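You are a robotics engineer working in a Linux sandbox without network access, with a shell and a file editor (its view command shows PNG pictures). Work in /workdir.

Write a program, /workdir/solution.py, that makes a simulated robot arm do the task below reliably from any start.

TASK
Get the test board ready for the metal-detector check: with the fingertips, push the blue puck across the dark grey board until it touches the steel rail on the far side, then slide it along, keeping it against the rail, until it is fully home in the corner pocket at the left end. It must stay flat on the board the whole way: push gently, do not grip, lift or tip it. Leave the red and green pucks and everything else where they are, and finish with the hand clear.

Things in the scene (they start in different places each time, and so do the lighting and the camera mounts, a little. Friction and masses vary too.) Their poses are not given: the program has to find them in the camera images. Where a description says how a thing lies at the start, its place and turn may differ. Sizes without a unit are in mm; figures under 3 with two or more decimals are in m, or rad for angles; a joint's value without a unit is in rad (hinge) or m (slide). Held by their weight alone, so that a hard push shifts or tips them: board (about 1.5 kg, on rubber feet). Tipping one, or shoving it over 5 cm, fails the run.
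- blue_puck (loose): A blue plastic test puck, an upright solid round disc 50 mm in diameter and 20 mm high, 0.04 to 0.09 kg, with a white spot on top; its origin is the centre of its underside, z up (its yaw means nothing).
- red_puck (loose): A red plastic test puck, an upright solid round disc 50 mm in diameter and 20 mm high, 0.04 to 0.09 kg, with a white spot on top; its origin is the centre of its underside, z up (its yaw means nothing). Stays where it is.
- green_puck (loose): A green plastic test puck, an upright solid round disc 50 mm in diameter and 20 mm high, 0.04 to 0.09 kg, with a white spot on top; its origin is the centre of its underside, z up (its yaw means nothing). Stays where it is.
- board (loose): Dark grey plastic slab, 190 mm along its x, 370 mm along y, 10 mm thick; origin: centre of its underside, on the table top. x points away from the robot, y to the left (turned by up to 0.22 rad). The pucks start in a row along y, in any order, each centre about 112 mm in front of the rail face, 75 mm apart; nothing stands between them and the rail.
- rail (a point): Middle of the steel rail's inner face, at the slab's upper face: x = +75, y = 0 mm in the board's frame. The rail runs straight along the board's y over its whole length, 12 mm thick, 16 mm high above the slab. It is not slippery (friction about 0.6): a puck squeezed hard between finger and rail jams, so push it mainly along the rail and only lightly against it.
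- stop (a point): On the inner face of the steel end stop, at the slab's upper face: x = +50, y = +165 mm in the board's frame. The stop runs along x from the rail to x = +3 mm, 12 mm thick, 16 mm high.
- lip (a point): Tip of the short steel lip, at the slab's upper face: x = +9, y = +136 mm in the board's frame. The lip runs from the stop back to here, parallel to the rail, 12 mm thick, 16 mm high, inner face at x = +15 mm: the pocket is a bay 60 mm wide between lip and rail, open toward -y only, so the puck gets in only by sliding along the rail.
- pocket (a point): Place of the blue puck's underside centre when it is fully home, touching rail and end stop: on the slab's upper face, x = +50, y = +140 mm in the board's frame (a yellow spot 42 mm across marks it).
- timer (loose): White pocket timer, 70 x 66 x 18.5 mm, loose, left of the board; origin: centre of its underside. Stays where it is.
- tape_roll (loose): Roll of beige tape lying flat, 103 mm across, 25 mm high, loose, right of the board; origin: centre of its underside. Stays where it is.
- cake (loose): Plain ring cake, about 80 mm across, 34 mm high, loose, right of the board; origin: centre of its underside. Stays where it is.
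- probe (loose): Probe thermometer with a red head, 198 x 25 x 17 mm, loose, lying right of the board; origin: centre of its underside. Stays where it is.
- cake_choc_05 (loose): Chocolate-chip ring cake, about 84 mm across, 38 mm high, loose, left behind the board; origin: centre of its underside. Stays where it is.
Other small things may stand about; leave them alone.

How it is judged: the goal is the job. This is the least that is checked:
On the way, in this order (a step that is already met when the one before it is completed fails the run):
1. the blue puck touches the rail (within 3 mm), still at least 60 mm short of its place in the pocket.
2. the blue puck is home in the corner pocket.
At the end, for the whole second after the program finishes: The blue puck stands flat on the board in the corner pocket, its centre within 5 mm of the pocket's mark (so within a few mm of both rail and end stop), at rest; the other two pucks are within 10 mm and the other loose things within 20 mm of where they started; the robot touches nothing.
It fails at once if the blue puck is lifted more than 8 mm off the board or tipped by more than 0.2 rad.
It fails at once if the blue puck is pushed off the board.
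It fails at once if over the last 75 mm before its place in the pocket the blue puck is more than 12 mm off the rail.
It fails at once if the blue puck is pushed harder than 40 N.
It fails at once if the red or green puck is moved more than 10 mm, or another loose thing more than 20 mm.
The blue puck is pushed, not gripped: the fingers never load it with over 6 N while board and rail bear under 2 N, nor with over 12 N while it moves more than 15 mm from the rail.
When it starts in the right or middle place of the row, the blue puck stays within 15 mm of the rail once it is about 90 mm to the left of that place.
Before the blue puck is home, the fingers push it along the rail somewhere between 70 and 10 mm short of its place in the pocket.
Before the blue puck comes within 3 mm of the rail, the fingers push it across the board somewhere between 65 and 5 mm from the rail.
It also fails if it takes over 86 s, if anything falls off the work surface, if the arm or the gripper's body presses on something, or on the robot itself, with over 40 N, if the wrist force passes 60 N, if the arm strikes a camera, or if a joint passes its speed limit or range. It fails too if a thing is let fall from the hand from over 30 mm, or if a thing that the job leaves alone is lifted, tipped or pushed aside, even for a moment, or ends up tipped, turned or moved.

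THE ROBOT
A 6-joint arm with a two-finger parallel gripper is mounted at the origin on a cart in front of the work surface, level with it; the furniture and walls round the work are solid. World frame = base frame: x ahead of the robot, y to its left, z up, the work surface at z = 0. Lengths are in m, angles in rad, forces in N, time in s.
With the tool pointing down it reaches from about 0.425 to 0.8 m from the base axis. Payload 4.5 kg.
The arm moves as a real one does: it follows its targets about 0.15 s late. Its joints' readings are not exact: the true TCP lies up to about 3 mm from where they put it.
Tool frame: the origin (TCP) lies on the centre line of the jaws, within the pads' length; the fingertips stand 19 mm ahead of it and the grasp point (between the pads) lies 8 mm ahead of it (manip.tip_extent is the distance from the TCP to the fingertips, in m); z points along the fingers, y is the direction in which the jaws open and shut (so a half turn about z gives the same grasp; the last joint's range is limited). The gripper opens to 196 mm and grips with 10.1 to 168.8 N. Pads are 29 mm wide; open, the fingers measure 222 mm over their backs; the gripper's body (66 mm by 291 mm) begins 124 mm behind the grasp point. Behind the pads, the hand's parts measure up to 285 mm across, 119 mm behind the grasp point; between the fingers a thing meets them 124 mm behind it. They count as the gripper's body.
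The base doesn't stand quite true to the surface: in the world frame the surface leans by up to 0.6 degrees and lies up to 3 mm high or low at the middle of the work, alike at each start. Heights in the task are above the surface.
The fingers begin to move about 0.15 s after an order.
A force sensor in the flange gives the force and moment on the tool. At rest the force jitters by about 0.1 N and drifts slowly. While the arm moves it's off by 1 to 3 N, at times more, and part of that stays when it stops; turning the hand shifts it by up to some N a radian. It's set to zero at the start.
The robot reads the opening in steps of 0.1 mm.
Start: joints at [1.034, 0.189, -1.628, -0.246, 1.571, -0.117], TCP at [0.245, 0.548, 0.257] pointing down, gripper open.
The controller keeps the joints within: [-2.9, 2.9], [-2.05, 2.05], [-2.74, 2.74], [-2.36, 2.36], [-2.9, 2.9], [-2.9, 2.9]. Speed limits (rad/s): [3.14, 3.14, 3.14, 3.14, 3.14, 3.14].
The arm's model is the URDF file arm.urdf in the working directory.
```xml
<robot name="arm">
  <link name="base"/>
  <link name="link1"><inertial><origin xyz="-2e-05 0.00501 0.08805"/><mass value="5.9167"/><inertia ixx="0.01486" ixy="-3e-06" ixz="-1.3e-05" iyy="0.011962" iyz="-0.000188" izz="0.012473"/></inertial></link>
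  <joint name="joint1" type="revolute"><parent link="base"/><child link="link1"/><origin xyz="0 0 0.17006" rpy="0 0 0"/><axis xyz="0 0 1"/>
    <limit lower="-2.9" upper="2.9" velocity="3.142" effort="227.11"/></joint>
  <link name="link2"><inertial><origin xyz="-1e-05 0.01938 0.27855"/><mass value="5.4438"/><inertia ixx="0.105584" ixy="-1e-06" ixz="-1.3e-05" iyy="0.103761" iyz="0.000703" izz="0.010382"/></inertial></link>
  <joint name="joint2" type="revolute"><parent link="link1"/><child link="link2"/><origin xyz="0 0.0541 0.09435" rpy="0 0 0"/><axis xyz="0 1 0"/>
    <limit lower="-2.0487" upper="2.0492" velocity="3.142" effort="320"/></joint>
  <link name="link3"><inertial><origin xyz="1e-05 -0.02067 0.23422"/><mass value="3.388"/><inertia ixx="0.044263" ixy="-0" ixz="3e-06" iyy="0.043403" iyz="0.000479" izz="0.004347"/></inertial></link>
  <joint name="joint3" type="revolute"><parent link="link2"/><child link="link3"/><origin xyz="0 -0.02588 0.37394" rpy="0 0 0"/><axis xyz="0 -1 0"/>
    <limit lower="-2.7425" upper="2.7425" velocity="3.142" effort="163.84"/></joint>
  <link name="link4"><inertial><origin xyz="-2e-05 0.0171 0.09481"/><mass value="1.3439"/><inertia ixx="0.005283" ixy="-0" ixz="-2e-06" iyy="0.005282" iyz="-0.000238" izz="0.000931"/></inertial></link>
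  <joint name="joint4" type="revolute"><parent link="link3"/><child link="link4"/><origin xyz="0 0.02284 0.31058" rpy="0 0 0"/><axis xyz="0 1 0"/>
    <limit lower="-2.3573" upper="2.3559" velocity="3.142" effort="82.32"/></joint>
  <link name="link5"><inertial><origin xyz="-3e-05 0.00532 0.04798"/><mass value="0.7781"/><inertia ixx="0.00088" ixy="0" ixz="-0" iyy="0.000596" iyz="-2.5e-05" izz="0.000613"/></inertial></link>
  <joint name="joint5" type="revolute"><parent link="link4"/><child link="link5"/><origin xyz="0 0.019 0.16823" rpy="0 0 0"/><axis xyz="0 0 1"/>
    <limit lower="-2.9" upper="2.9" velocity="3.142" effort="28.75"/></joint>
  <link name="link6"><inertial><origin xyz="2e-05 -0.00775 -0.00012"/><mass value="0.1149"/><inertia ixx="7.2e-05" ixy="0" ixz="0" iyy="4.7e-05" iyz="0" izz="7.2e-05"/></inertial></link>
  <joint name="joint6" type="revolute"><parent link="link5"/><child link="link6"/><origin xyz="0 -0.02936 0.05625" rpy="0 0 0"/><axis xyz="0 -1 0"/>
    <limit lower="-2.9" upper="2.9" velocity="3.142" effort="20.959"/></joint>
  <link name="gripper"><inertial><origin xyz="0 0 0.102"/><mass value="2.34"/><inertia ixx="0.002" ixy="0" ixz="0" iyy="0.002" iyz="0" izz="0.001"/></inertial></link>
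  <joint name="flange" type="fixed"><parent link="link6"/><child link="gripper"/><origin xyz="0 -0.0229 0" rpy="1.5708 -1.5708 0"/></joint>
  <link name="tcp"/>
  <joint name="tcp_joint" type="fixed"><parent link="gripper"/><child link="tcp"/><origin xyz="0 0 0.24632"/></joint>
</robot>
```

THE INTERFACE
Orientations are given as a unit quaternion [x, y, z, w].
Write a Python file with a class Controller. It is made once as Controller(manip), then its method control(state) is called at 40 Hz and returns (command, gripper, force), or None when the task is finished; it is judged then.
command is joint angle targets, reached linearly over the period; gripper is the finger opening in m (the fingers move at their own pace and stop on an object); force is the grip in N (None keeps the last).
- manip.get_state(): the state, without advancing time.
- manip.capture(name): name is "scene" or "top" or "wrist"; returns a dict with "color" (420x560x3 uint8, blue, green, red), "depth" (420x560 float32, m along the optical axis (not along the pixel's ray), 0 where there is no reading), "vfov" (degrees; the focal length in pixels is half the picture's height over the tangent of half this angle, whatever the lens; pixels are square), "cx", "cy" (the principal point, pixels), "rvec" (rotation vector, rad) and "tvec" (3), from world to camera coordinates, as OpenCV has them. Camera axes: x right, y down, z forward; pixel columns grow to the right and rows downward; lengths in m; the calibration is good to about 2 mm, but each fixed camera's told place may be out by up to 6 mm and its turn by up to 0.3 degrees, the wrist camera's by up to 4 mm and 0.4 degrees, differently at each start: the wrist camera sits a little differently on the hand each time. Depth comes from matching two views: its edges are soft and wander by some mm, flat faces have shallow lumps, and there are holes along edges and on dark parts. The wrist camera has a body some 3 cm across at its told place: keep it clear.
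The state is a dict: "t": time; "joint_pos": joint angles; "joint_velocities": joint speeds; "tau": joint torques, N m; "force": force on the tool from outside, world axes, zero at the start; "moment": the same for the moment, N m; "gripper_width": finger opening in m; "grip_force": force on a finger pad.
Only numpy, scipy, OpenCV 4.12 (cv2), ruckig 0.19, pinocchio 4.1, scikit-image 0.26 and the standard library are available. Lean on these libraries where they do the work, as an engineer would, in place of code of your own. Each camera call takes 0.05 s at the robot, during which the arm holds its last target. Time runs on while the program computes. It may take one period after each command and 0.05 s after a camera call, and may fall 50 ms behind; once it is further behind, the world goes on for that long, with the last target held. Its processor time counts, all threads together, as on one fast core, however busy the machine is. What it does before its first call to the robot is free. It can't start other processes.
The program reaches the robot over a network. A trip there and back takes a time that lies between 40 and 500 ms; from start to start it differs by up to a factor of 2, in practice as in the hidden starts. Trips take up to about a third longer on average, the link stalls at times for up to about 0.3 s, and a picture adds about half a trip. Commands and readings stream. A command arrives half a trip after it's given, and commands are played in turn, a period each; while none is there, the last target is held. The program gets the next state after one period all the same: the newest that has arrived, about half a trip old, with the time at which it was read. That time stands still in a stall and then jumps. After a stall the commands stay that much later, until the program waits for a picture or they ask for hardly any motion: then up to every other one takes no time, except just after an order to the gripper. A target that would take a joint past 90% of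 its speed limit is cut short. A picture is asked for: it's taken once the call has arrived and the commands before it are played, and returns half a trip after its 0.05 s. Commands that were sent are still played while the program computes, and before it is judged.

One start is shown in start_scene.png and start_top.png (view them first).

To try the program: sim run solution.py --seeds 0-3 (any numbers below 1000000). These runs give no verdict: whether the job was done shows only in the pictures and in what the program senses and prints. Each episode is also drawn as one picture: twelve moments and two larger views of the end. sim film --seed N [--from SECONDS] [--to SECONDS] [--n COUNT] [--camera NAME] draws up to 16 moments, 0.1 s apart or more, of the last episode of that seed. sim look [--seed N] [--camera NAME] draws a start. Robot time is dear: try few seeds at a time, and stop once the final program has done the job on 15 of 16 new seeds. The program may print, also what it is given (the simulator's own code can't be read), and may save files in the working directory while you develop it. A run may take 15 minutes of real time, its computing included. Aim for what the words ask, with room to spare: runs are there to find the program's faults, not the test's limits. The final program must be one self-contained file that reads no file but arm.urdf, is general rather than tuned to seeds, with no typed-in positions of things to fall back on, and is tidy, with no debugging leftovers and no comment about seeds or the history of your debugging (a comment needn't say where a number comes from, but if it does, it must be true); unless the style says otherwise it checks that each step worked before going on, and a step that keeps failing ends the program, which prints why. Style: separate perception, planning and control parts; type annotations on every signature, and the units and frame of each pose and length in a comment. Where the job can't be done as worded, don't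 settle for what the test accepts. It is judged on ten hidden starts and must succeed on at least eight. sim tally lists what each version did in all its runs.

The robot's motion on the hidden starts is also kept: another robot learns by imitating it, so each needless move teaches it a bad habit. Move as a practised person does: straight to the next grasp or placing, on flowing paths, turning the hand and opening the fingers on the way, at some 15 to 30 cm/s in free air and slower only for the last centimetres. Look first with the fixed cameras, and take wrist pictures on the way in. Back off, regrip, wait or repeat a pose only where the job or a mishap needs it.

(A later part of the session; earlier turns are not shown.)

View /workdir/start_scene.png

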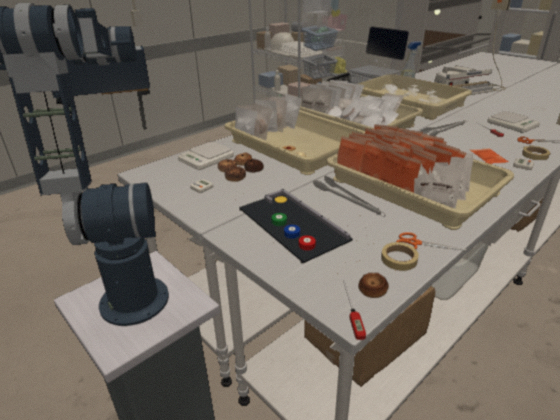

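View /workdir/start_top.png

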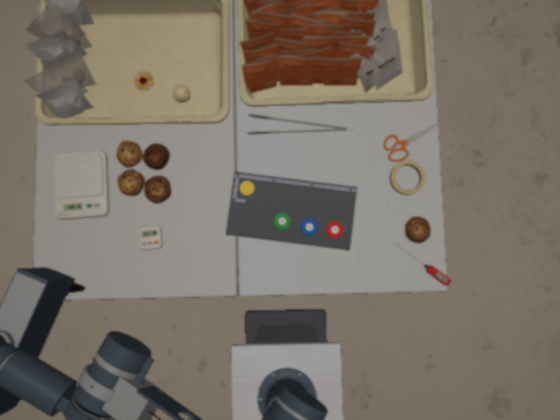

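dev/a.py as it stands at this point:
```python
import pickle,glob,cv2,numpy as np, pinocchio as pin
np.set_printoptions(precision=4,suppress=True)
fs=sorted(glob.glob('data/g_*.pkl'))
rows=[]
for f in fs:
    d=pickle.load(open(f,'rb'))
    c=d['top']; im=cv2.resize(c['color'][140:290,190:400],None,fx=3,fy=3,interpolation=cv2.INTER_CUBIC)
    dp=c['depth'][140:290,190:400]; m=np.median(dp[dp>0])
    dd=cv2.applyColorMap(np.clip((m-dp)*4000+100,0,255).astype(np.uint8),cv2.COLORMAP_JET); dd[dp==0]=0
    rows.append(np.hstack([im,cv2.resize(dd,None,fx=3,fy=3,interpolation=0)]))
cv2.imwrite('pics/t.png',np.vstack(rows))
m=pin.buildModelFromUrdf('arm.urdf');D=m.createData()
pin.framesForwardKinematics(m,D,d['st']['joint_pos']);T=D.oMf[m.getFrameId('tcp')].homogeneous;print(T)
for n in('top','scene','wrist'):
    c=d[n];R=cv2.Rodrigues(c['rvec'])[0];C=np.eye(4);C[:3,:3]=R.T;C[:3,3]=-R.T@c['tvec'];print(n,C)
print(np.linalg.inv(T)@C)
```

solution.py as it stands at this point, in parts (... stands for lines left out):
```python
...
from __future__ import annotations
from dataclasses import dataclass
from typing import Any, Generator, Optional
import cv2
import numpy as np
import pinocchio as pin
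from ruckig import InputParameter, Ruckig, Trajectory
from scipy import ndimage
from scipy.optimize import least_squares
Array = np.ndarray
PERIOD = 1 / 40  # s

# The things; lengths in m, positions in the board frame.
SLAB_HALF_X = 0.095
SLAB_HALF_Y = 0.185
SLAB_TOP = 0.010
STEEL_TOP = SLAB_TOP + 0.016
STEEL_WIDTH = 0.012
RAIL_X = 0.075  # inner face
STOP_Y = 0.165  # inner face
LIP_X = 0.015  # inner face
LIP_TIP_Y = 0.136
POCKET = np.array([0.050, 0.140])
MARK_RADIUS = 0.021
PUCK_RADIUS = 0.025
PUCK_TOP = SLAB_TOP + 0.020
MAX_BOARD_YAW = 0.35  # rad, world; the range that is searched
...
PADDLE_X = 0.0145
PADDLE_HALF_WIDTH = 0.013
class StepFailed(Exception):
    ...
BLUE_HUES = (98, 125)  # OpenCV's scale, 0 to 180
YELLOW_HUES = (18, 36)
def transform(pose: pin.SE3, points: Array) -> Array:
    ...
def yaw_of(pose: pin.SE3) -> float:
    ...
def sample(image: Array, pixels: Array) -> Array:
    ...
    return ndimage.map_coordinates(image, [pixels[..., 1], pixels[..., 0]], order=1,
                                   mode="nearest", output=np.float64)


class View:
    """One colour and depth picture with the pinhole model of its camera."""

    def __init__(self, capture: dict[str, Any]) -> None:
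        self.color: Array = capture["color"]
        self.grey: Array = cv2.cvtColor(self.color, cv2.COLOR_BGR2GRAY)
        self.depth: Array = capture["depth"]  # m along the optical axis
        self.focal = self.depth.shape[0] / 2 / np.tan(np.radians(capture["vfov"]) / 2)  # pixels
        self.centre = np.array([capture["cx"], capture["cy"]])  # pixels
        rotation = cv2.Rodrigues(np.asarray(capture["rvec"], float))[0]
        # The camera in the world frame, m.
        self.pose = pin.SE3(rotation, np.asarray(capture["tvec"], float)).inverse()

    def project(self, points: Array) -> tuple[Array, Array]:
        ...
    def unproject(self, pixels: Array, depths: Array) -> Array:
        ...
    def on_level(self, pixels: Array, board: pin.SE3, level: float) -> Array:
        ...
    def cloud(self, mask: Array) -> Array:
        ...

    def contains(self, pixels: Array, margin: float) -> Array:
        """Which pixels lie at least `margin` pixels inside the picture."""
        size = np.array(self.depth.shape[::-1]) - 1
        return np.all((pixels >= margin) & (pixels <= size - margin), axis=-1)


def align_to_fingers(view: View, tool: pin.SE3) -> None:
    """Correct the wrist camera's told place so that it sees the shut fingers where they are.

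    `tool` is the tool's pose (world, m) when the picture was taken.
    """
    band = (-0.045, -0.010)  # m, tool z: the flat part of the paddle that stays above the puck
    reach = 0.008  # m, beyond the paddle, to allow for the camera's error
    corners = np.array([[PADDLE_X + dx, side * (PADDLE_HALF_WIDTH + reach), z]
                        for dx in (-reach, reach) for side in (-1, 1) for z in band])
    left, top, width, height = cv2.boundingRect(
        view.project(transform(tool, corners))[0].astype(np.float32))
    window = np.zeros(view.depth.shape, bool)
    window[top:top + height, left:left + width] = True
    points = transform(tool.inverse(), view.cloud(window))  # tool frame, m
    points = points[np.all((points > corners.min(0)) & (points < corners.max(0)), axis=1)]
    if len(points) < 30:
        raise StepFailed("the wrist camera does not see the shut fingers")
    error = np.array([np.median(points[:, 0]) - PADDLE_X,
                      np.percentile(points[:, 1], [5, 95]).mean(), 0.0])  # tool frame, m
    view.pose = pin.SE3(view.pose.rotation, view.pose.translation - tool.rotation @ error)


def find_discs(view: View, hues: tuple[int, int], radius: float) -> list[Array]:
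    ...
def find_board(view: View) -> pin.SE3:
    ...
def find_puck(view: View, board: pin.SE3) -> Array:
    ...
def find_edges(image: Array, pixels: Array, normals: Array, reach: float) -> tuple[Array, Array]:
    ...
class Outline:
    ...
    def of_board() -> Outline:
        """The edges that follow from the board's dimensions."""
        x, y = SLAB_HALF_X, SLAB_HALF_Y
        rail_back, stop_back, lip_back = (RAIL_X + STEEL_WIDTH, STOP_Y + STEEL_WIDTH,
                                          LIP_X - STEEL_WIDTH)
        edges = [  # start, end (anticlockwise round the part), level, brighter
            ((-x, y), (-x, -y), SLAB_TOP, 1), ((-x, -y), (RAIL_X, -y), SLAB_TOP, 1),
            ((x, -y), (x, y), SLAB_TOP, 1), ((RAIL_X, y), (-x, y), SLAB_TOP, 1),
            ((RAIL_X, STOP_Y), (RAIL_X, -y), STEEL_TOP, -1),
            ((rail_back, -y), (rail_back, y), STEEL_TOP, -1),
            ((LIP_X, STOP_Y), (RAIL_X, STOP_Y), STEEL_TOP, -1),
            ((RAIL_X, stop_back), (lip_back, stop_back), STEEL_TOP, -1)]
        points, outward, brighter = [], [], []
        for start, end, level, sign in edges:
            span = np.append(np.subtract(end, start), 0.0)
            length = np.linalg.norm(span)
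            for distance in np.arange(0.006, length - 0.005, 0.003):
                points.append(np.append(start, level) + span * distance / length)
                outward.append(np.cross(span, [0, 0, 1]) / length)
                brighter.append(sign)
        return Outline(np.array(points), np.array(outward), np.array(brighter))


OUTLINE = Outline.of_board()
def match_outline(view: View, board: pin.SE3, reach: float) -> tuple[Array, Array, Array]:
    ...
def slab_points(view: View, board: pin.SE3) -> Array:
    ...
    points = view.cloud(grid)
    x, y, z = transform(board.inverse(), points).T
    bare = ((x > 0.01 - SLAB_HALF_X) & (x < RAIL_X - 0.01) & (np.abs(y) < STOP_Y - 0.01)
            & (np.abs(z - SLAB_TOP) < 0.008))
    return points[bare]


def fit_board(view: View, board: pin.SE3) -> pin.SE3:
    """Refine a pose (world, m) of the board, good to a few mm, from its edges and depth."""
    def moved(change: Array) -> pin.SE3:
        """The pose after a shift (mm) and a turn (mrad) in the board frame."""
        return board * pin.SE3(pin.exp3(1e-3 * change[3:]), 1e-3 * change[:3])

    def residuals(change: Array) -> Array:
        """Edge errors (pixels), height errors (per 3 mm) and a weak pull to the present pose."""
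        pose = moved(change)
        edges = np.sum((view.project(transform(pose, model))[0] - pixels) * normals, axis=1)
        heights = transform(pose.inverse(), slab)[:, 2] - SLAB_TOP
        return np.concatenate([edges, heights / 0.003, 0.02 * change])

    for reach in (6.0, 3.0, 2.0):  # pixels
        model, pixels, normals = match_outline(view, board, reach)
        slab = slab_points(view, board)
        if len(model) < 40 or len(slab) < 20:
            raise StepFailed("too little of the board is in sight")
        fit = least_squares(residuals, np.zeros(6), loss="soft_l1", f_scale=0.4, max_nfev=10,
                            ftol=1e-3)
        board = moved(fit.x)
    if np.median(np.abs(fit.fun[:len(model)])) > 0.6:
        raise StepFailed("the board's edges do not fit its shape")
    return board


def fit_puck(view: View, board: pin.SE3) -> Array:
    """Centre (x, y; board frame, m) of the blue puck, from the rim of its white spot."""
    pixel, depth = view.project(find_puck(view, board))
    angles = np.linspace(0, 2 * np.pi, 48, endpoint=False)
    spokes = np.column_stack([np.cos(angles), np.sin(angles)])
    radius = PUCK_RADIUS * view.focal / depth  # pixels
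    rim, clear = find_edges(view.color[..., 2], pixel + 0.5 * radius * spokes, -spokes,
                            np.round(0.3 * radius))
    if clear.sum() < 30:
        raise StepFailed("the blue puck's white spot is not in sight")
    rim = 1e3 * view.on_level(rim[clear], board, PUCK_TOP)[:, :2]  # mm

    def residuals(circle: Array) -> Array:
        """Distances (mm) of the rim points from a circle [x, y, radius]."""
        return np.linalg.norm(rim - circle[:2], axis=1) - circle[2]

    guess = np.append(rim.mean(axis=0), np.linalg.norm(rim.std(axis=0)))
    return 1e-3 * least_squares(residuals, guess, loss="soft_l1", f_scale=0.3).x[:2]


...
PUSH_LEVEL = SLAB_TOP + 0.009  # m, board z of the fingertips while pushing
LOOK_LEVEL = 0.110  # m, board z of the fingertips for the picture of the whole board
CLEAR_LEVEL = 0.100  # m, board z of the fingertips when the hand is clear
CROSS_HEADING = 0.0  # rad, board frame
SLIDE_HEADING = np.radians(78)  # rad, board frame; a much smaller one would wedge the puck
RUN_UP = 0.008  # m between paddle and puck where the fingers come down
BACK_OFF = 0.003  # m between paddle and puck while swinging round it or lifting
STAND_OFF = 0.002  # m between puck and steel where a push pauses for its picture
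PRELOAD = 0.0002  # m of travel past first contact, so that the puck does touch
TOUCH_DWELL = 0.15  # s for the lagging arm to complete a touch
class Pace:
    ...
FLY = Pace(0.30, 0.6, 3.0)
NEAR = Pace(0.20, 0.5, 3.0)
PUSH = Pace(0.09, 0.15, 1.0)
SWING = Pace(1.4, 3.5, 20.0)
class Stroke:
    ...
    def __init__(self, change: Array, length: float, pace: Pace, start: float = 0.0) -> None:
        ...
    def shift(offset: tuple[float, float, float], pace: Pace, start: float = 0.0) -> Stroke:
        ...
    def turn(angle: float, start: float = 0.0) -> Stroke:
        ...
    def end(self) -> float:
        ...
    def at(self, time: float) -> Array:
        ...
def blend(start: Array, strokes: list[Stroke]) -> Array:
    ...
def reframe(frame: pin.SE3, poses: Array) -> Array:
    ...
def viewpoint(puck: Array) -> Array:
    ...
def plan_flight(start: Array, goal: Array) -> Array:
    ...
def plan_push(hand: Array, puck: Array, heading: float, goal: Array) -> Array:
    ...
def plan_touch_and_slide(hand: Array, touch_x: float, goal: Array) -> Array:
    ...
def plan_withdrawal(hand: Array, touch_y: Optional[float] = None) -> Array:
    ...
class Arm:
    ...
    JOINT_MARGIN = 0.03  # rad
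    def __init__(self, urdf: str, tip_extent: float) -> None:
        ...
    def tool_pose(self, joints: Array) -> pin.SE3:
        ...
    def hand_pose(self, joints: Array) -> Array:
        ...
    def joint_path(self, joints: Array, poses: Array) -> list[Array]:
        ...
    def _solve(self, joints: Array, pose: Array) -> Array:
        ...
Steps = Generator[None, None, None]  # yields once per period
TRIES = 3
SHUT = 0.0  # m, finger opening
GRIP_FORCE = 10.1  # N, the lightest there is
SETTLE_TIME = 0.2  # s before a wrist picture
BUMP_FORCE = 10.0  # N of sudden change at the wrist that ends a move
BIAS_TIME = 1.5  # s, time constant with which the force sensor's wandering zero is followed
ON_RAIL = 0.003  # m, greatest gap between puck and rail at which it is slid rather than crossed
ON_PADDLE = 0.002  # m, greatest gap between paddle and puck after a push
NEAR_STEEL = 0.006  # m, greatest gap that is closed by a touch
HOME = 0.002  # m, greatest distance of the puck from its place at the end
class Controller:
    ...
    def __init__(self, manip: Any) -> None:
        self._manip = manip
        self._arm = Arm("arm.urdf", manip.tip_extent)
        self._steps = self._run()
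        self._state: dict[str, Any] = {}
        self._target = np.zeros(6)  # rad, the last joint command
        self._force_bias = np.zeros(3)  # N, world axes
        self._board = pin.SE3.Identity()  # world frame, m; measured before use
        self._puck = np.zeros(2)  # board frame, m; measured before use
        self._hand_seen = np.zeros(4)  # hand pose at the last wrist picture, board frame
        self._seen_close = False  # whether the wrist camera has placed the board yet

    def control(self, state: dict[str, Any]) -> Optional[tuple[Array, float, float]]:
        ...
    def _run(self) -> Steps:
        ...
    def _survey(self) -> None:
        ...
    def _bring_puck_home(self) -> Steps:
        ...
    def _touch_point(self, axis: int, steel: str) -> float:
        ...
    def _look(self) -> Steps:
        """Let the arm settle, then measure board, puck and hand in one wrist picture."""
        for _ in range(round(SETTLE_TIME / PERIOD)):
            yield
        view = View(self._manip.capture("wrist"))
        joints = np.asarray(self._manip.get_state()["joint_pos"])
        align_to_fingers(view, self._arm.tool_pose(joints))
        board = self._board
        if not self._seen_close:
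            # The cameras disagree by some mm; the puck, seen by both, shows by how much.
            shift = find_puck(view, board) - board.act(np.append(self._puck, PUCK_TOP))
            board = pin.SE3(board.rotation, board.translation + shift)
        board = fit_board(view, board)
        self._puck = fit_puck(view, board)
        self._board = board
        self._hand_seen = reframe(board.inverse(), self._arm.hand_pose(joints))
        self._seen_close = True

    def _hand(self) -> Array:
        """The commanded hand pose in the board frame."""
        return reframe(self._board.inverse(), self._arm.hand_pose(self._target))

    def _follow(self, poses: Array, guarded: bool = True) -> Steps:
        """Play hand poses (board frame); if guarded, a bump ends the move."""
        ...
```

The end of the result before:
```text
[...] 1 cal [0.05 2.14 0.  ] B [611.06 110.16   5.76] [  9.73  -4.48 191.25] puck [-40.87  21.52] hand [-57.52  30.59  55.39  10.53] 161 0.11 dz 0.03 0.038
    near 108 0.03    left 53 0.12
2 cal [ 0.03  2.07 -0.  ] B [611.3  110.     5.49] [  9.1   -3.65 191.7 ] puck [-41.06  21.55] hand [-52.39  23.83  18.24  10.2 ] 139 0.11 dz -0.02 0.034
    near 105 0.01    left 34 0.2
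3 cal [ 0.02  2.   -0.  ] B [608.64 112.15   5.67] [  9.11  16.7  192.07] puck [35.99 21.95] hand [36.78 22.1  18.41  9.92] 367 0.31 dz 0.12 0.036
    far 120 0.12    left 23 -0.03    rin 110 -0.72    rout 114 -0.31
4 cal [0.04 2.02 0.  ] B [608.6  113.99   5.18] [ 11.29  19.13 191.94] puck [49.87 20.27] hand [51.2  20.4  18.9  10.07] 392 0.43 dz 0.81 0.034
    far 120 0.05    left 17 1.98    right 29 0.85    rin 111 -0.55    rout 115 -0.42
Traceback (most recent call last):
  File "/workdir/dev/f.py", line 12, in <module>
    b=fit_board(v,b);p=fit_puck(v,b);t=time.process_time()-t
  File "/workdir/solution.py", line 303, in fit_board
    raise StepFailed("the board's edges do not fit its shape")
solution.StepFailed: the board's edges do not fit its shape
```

```bash
cd /workdir; cat > dev/g.py <<'E'
import pickle,glob,sys,time
sys.path.insert(0,'.');from solution import *
np.set_printoptions(precision=1,suppress=True,linewidth=190)
arm=Arm('arm.urdf',.019)
log,pics,yaw=pickle.load(open(sorted(glob.glob('data/e_*.pkl'))[-1],'rb'))
b0=pin.SE3(pin.rpy.rpyToMatrix(0,0,.192),np.array([.6105,.1105,.0055]))
out=[]
for i in(1,2,4,5,6,7,8):
    n,c,q,st=pics[i];v=View(c);align_to_fingers(v,arm.tool_pose(st['joint_pos']))
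    P=transform(b0.inverse(),slab_points(v,b0));k=np.linalg.lstsq(np.c_[P[:,:2],np.ones(len(P))],P[:,2]-.01,rcond=None)[0]
    b=b0*pin.SE3(pin.rpy.rpyToMatrix(k[1],-k[0],0),np.array([0,0,k[2]]));print(i,k*1e3,np.std(np.c_[P[:,:2],np.ones(len(P))]@k-P[:,2])*1e3,fit_puck(v,b)*1e3)
    mo,px,no=match_outline(v,b,5.)
    for nm,k,ax in (('near',mo[:,0]<-.0949,0),('far',mo[:,0]>.0949,0),('left',mo[:,1]>.1849,1),('right',mo[:,1]<-.1849,1),('rin',abs(mo[:,0]-.075)<1e-5,0),('rout',abs(mo[:,0]-.087)<1e-5,0),('sin',abs(mo[:,1]-.165)<1e-5,1),('sout',abs(mo[:,1]-.177)<1e-5,1)):
        if k.sum()>8:
            w=v.on_level(px[k],b,mo[k][0,2])*1e3;print('   ',nm,np.array([np.median(a) for a in np.array_split(w[:,ax],8)]))
    if i in(1,5):
        im=cv2.resize(v.color[:280],None,fx=3,fy=3,interpolation=cv2.INTER_CUBIC)
        for p in v.project(transform(b,OUTLINE.points))[0]: cv2.circle(im,tuple(((p+.5)*3).astype(int).tolist()),1,(0,0,255),-1)
        out.append(im)
        print(v.color[20:50 ,330,1] if i==1 else v.color[125:175,360,1], v.color[200:220,350,1])
cv2.imwrite('pics/t.png',np.vstack(out))
E
python dev/g.py
```

View /workdir/pics/t.png

```text
1 [0.4 9.  0.8] 0.8110417164852644 [-40.4  21.3]
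    near [-94.5 -94.3 -94.5 -94.5 -94.4 -94.6 -94.6 -94.5]
    far [92.5 92.4 92.5 92.4 92.4 92.5 92.5 92.5]
    left [185.4 185.4 185.3 184.7 184.6 184.7 184.7 184.7]
    right [-179.8 -179.8 -179.9 -179.9 -179.9 -179.9 -179.9 -179.8]
    rout [84.6 84.7 84.6 84.6 84.7 84.6 84.7 84.7]
    sout [176.3 176.2 176.2 176.3 176.2 176.3 176.2 176.4]
[230 229 230 229 229 229 229 229 229 222 197 151 120 130 165 186 194 195 195 195 193 196 196 195 188 169 142 117 101 101] [107 106 105 109 108 108 110 107 107 112 139 186 220 229 231 232 231 232 231 231]
2 [0.5 8.6 0.4] 0.9377558320980791 [-40.5  21.1]
    near [-94.4 -94.4 -94.3 -94.4 -94.4 -94.4 -94.5 -94.5]
    left [185.  185.  185.  184.4 184.4 184.4 184.4 184.4]
4 [-2.7  9.4  0. ] 0.9448460825359298 [35. 24.]
    far [93.5 93.4 93.4 93.4 93.4 93.5 93.4 93.5]
    left [186.9 186.8 186.7 186.7 186.  184.4 184.4 184.3]
    rin [74.4 74.4 74.4 74.4 74.4 74.3 74.4 74.3]
    rout [85.5 85.6 85.5 85.5 85.6 85.6 85.6 85.7]
5 [ 0.2  9.2 -0. ] 0.84734293823319 [49.4 24. ]
    far [93.9 93.9 93.9 93.9 93.9 93.9 93.9 93.9]
    left [186.7 186.7 186.7 186.8 186.7 186.  184.5 184.5]
    rin [74.9 74.8 74.8 74.8 74.8 74.8 74.8 74.8]
    rout [86.  86.  86.  86.  86.  86.1 86.1 86.1]
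[232 231 231 231 231 231 231 232 231 230 222 188 140 115 111 114 113 113 111 112 111 118 138 168 186 192 200 199 198 198 195 196 195 194 197 196 190 175 149 122 110 106 106 102 105 100 103
 104 103 103] [95 96 95 94 95 96 95 97 94 95 95 95 95 93 94 95 93 92 94 93]
6 [0.4 4.7 0.1] 0.883573432990524 [49.9 24.1]
    near [-92.6 -92.6 -92.6 -92.6 -92.6 -92.6 -92.5 -92.5]
    far [93.8 93.8 93.8 93.8 93.9 93.9 93.9 93.9]
    rout [86.2 86.1 86.1 86.1 86.2 86.2 86.2 86.2]
7 [ 0.  -5.4  1.4] 0.987611138638701 [ 49.3 138.3]
    near [-93.4 -93.3 -93.2 -93.1 -93.1 -93.  -93.  -92.9]
    far [93.1 93.2 93.2 93.3 93.3 93.4 93.4 93.4]
    left [187.1 187.1 187.1 187.1 187.1 187.1 187.1 187. ]
    rout [85.5 85.5 85.5 85.6 85.5 85.6 85.6 85.8]
    sin [167.7 167.6 167.7 167.7 167.7 167.7 167.7 167.7]
    sout [178.6 178.7 178.6 178.7 178.7 178.8 178.8 178.9]
8 [-3.6 -0.6  0.4] 0.8539186945732344 [ 49.4 142.6]
    near [-93.1 -93.1 -93.1 -93.1 -93.  -93.  -93.  -92.9]
    far [93.3 93.4 93.4 93.4 93.5 93.5 93.5 93.6]
    left [187.4 187.4 187.4 187.4 187.3 187.3 187.3 187.3]
    rout [85.7 85.6 85.7 85.7 85.7 85.7 85.7 85.8]
    sin [167.9 168.  167.9 167.9 168.  167.9 167.9 167.9]
    sout [178.9 178.9 179.  179.  179.  179.  179.  179.3]
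```

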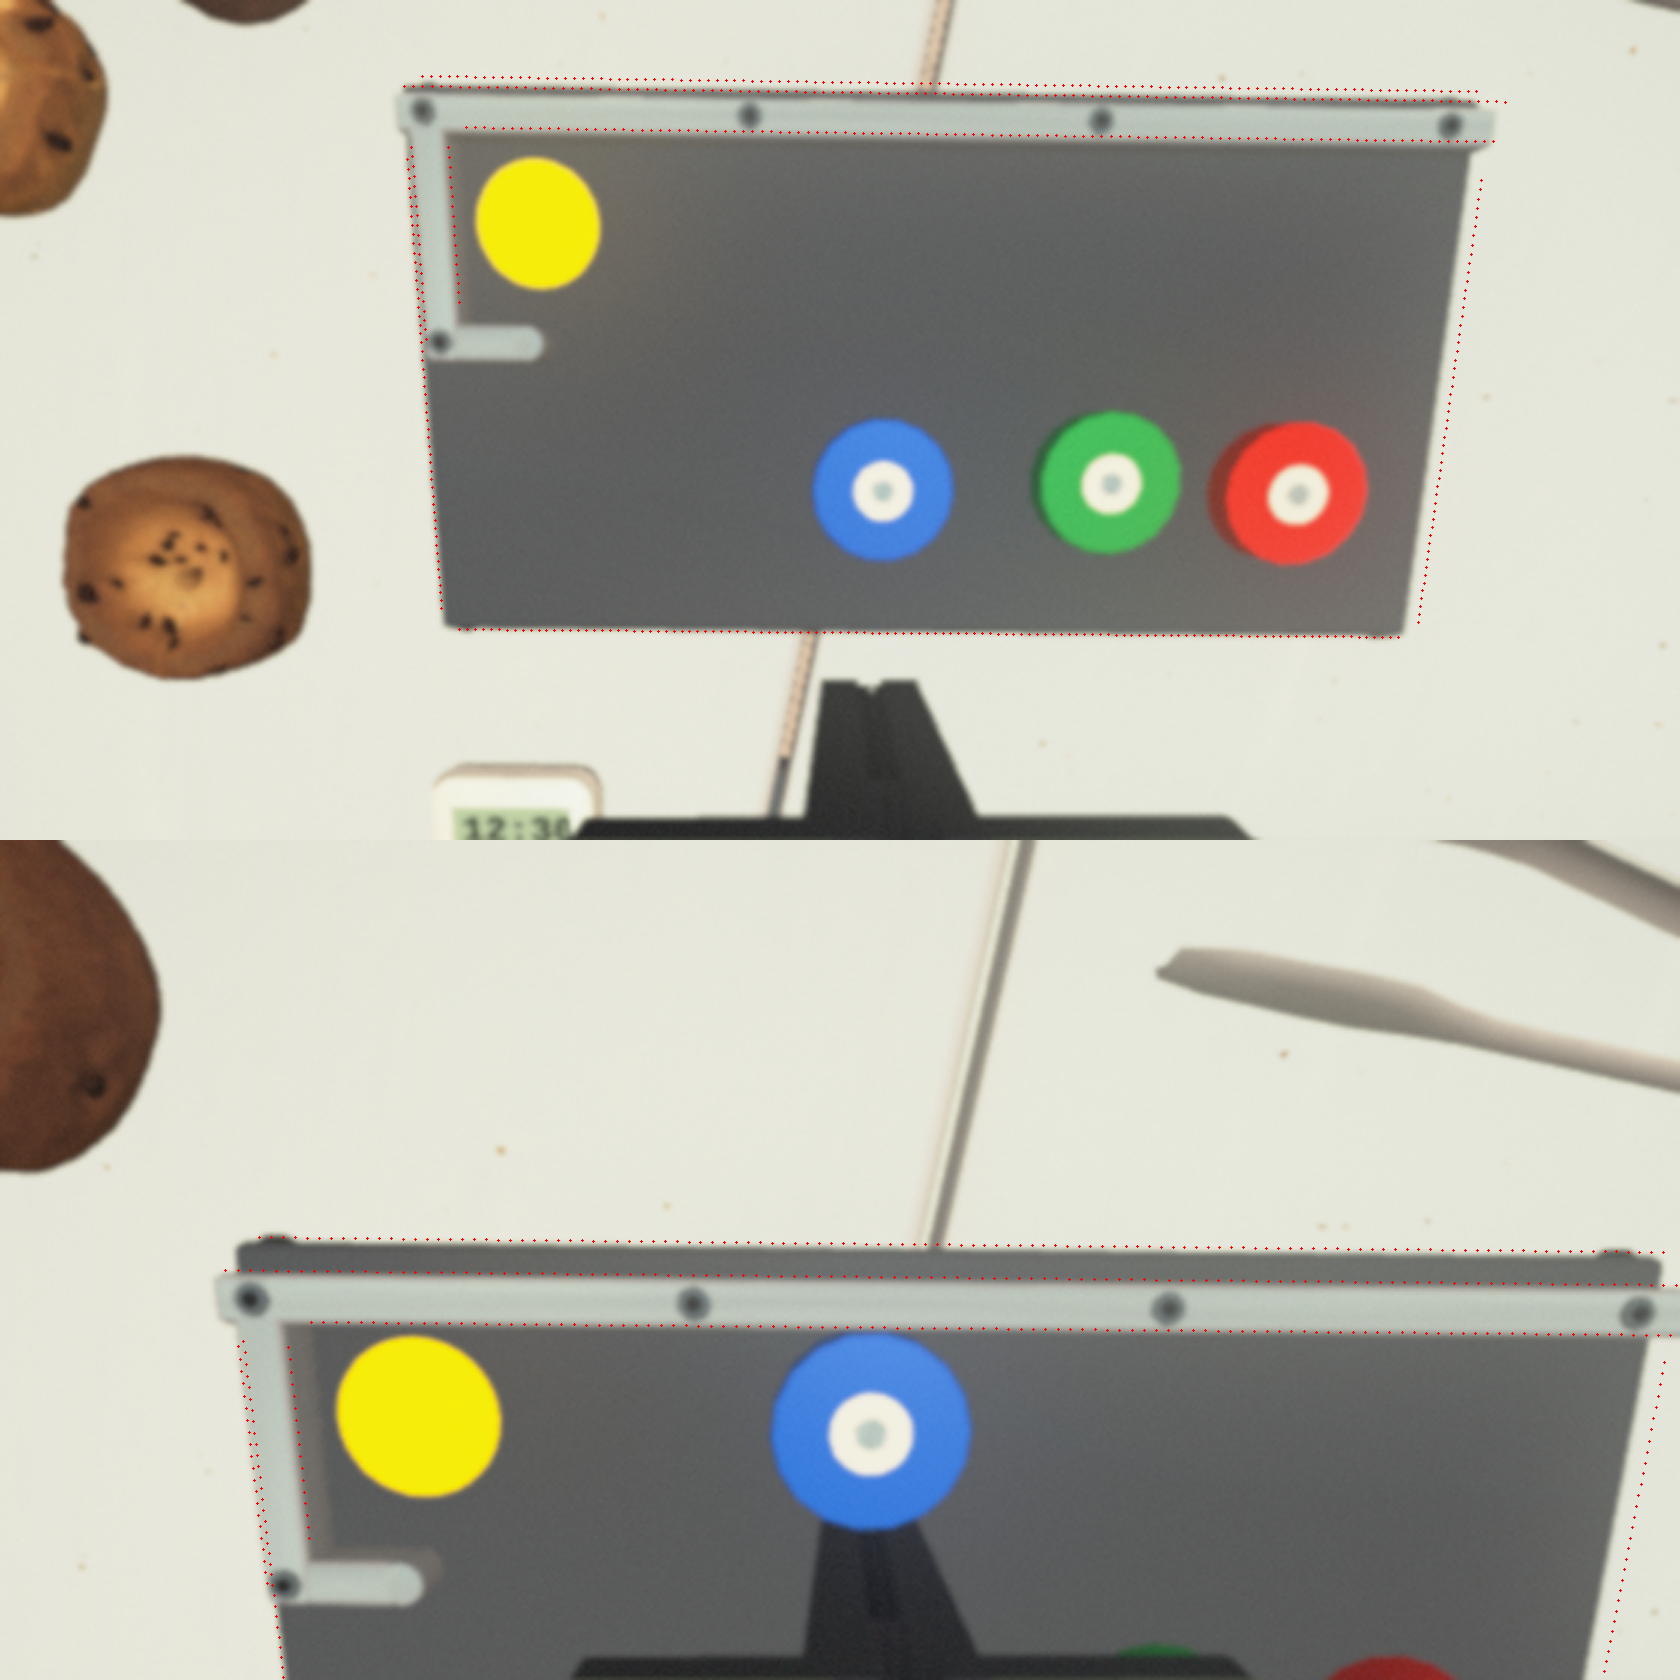

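```bash
cd /workdir; python - <<'E'
s=open('solution.py').read()
def rep(a,b):
    global s
    assert s.count(a)==1,a
    s=s.replace(a,b)
rep('''STEEL_WIDTH = 0.012
''','''STEEL_WIDTH = 0.012
BEVEL = 0.0004  # by which upper faces look narrower than their parts, on each side
''')
rep('''    def __init__(self, capture: dict[str, Any]) -> None:
''','''    def __init__(self, capture: dict[str, Any], depth_scale: float = 1.0) -> None:
''')
rep('capture["depth"]  # m','capture["depth"] * np.float32(depth_scale)  # m')
rep('((RAIL_X, y), (-x, y), SLAB_TOP, 1)','((lip_back, y), (-x, y), SLAB_TOP, 1)')
rep('''        return Outline(np.array(points), np.array(outward), np.array(brighter))''','''        normals = np.array(outward)
        return Outline(np.array(points) - BEVEL * normals, normals, np.array(brighter))''')
a=s.index('def fit_board');b=s.index('def fit_puck')
s=s[:a]+'''def fit_board(view: View, board: pin.SE3, trust_depth: bool) -> tuple[pin.SE3, float]:
    """Refine a pose (world, m) of the board, good to a few mm, from its edges and depth.

    Also returns the factor by which the depths must be scaled to agree with the board's size.
    Unless `trust_depth` holds that factor at 1, most of the board must be in the picture.
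    """
    eye = view.pose.translation
    stiffness = np.append(np.full(6, 0.02), 100.0 if trust_depth else 0.02)

    def moved(change: Array) -> pin.SE3:
        """The pose after a shift (mm) and a turn (mrad) in the board frame."""
        return board * pin.SE3(pin.exp3(1e-3 * change[3:6]), 1e-3 * change[:3])

    def residuals(change: Array) -> Array:
        """Edge errors (pixels), height errors (per 2 mm) and a weak pull to the present pose."""
        pose = moved(change)
        edges = np.sum((view.project(transform(pose, model))[0] - pixels) * normals, axis=1)
        scaled = eye + (slab - eye) * (1 + 1e-3 * change[6])
        heights = transform(pose.inverse(), scaled)[:, 2] - SLAB_TOP
        return np.concatenate([edges, heights / 0.002, stiffness * change])

    slab = slab_points(view, board)
    for reach in (6.0, 3.0, 2.0):  # pixels
        model, pixels, normals = match_outline(view, board, reach)
        if len(model) < 40 or len(slab) < 20:
            raise StepFailed("too little of the board is in sight")
        fit = least_squares(residuals, np.zeros(7), loss="soft_l1", f_scale=0.4, x_scale=10.0,
                            max_nfev=12, ftol=1e-3)
        board = moved(fit.x)
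    if np.median(np.abs(fit.fun[:len(model)])) > 0.7:
        raise StepFailed("the board's edges do not fit its shape")
    return board, 1 + 1e-3 * float(fit.x[6])


'''+s[b:]
a=s.index('        view = View(self._manip.capture("wrist"))');b=s.index('    def _hand(self)')
s=s[:a]+'''        capture = self._manip.capture("wrist")
        joints = np.asarray(self._manip.get_state()["joint_pos"])
        tool = self._arm.tool_pose(joints)
        if self._depth_scale is None:
            self._board, self._depth_scale = calibrate_depth(wrist_view(capture, tool, 1.0),
                                                             self._board, self._puck)
        view = wrist_view(capture, tool, self._depth_scale)
        board, _ = fit_board(view, self._board, trust_depth=True)
        self._board, self._puck = board, fit_puck(view, board)
        self._hand_seen = reframe(board.inverse(), self._arm.hand_pose(joints))

'''+s[b:]
rep('''        self._seen_close = False  # whether the wrist camera has placed the board yet
''','''        self._depth_scale: Optional[float] = None  # of the wrist camera, from its first picture
''')
rep('''def fit_puck(''','''def calibrate_depth(view: View, board: pin.SE3, puck: Array) -> tuple[pin.SE3, float]:
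    """The board's pose (world, m) and the depth scale from a wrist view of the whole board.

    `board` and `puck` (x, y; board frame, m) are the top camera's estimates. The cameras disagree
    by some mm; the puck, which both see, shows by how much.
    """
    shift = find_puck(view, board) - board.act(np.append(puck, PUCK_TOP))
    return fit_board(view, pin.SE3(board.rotation, board.translation + shift), trust_depth=False)


def fit_puck(''')
rep('''def align_to_fingers(view: View, tool: pin.SE3) -> None:
    """Correct the wrist camera's told place so that it sees the shut fingers where they are.
''','''def wrist_view(capture: dict[str, Any], tool: pin.SE3, depth_scale: float) -> View:
    """A wrist picture, the camera's place corrected so that it sees the fingers where they are.
''')
rep('''    band = (-0.045''','''    view = View(capture, depth_scale)
    band = (-0.045''')
rep('''view.pose.translation - tool.rotation @ error)
''','''view.pose.translation - tool.rotation @ error)
    return view
''')
open('solution.py','w').write(s)
E
cat > dev/f.py <<'E'
import pickle,glob,sys,time
sys.path.insert(0,'.');from solution import *
np.set_printoptions(precision=2,suppress=True,linewidth=170)
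arm=Arm('arm.urdf',.019)
def report(v,b):
    mo,px,no=match_outline(v,b,2.);r=np.sum((v.project(transform(b,mo))[0]-px)*no,1);h=transform(b.inverse(),slab_points(v,b))[:,2]-.01
    print('     dz',(np.median(h)*1e3).round(2),end='')
    for nm,k in dict(near=mo[:,0]<-.094,far=mo[:,0]>.094,left=mo[:,1]>.184,right=mo[:,1]<-.184,rin=abs(mo[:,0]-.075-BEVEL)<1e-5,rout=abs(mo[:,0]-.087+BEVEL)<1e-5,sin=abs(mo[:,1]-.165-BEVEL)<1e-5,sout=abs(mo[:,1]-.177+BEVEL)<1e-5).items():
        if k.any():print('   ',nm,k.sum(),np.median(r[k]).round(2),end='')
    print()
if __name__=='__main__':
  log,pics,yaw=pickle.load(open(sorted(glob.glob('data/e_*.pkl'))[-1],'rb'))
  v=View(pics[0][1]);b=find_board(v);p=b.actInv(find_puck(v,b))[:2]
  for i,(n,c,q,st) in enumerate(pics[1:]):
    t=time.process_time();tool=arm.tool_pose(st['joint_pos'])
    if i==0: b,sc=calibrate_depth(wrist_view(c,tool,1),b,p);print(sc)
    v=wrist_view(c,tool,sc);b,_=fit_board(v,b,True);p=fit_puck(v,b);t=time.process_time()-t
    print(i+1,'cal',tool.rotation.T@(v.pose.translation-View(c).pose.translation)*1e3,'B',b.translation*1e3,pin.rpy.matrixToRpy(b.rotation)*1e3,'puck',p*1e3,'hand',reframe(b.inverse(),arm.hand_pose(st['joint_pos']))*1e3,round(t,3))
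    report(v,b)
    if i<3:
      for hues,ch in(((50,85),1),((98,125),0),((0,8),2)):
        for d in find_discs(v,hues,.025):
            px,dp=v.project(d);a=np.linspace(0,6.283,60);sp=np.c_[np.cos(a),np.sin(a)];R=.025*v.focal/dp;o=[]
            for im,f in((v.color[...,ch],1),(v.color[...,(ch+1)%3 if ch else 2],.45)):
                rim,cl=find_edges(im,px+f*R*sp,-sp,5.);w=v.on_level(rim[cl],b,.03)[:,:2]*1e3
                o.append(least_squares(lambda c:np.linalg.norm(w-c[:2],axis=1)-c[2],np.r_[w.mean(0),25*f],loss='cauchy',f_scale=.2).x)
            print('        ',o[0],o[1]-o[0]*[1,1,0],(o[0][:2]/1e3-b.actInv(v.pose.translation)[:2])/b.actInv(v.pose.translation)[2])
E
python dev/f.py
```

```text
1.0123272956111595
1 cal [0.88 2.12 0.  ] B [610.21 112.5    1.89] [  9.35   0.82 191.72] puck [-40.06  19.19] hand [-57.6   28.9  128.83  10.25] 0.09
     dz -0.07    near 120 -0.11    far 120 0.04    left 29 0.01    right 53 0.13    rout 118 0.07    sout 19 -0.41
         [-36.55 -60.96  24.54] [-0.13 -0.28 10.67] [-0.05 -0.27]
         [-39.88  19.19  24.71] [-0.18 -0.   10.66] [-0.06 -0.06]
         [ -39.63 -127.18   25.  ] [-0.16 -0.53 10.55] [-0.06 -0.45]
2 cal [ 0.84  2.04 -0.  ] B [610.09 112.27   2.14] [  9.55  -1.94 191.57] puck [-39.9   19.12] hand [-57.1   28.37  58.89  10.23] 0.029
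     dz 0.11    near 107 0.04    far 21 -0.08    left 29 0.14    right 53 0.08    rout 65 -0.1
         [-36.34 -61.01  24.53] [-0.17 -0.4  10.59] [-0.07 -0.34]
         [-39.71  19.14  24.65] [-0.2  -0.02 10.56] [-0.08 -0.07]
         [ -39.43 -127.27   24.9 ] [-0.15 -0.68 10.48] [-0.08 -0.55]
3 cal [ 0.78  1.99 -0.  ] B [610.23 112.06   2.32] [  9.82  -2.71 191.11] puck [-40.06  19.25] hand [-51.75  21.63  21.37  10.8 ] 0.03
     dz 0.06    near 105 0.0    left 29 0.13    right 30 0.12
         [-36.46 -60.89  24.5 ] [-0.2  -0.4  10.52] [-0.1  -0.36]
         [-39.83  19.27  24.64] [-0.23 -0.03 10.53] [-0.11 -0.06]
         [ -39.55 -127.23   24.84] [-0.16 -0.63 10.45] [-0.11 -0.61]
4 cal [0.82 1.86 0.  ] B [610.02 112.6    2.16] [ 10.06  -1.73 191.82] puck [35.39 21.83] hand [35.68 21.97 21.23 10.04] 0.026
     dz 0.08    far 120 0.05    left 12 0.28    right 34 0.08    rin 111 0.09    rout 116 0.11
5 cal [ 0.85  2.01 -0.  ] B [610.25 112.79   2.19] [  9.15  -3.21 191.64] puck [49.59 21.63] hand [50.22 21.88 20.78 10.16] 0.027
     dz 0.07    far 119 -0.0    left 7 0.51    right 29 0.06    rin 111 0.12    rout 116 0.1
6 cal [ 0.84  1.98 -0.  ] B [610.01 113.29   2.29] [  5.79  -1.85 191.5 ] puck [49.93 21.67] hand [  48.84   16.53   21.23 1319.39] 0.026
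     dz 0.13    near 67 0.15    far 68 0.24    left 9 -0.01    rout 64 0.06
7 cal [0.75 1.94 0.  ] B [609.02 113.56   2.37] [  3.39  -0.1  189.47] puck [ 49.87 135.64] hand [  48.21  136.27   20.81 1321.36] 0.026
     dz 0.19    near 27 0.16    far 40 0.18    left 29 -0.05    rout 37 0.06    sin 17 -0.01    sout 21 -0.08
8 cal [ 0.89  2.13 -0.  ] B [609.17 113.71   1.99] [  4.36   3.27 189.14] puck [ 49.78 139.66] hand [  48.01  140.59   21.1  1320.68] 0.025
     dz 0.12    near 26 0.15    far 39 0.13    left 29 -0.06    rout 36 0.02    sin 17 0.07    sout 21 -0.08
9 cal [0.91 2.25 0.  ] B [609.5  114.     1.46] [  7.68   2.01 190.58] puck [ 49.76 139.71] hand [  47.52  134.8   101.06 1320.42] 0.026
     dz 0.15    near 40 0.1    far 52 0.12    left 29 -0.07    rout 49 0.02    sin 17 0.03    sout 21 -0.07
```

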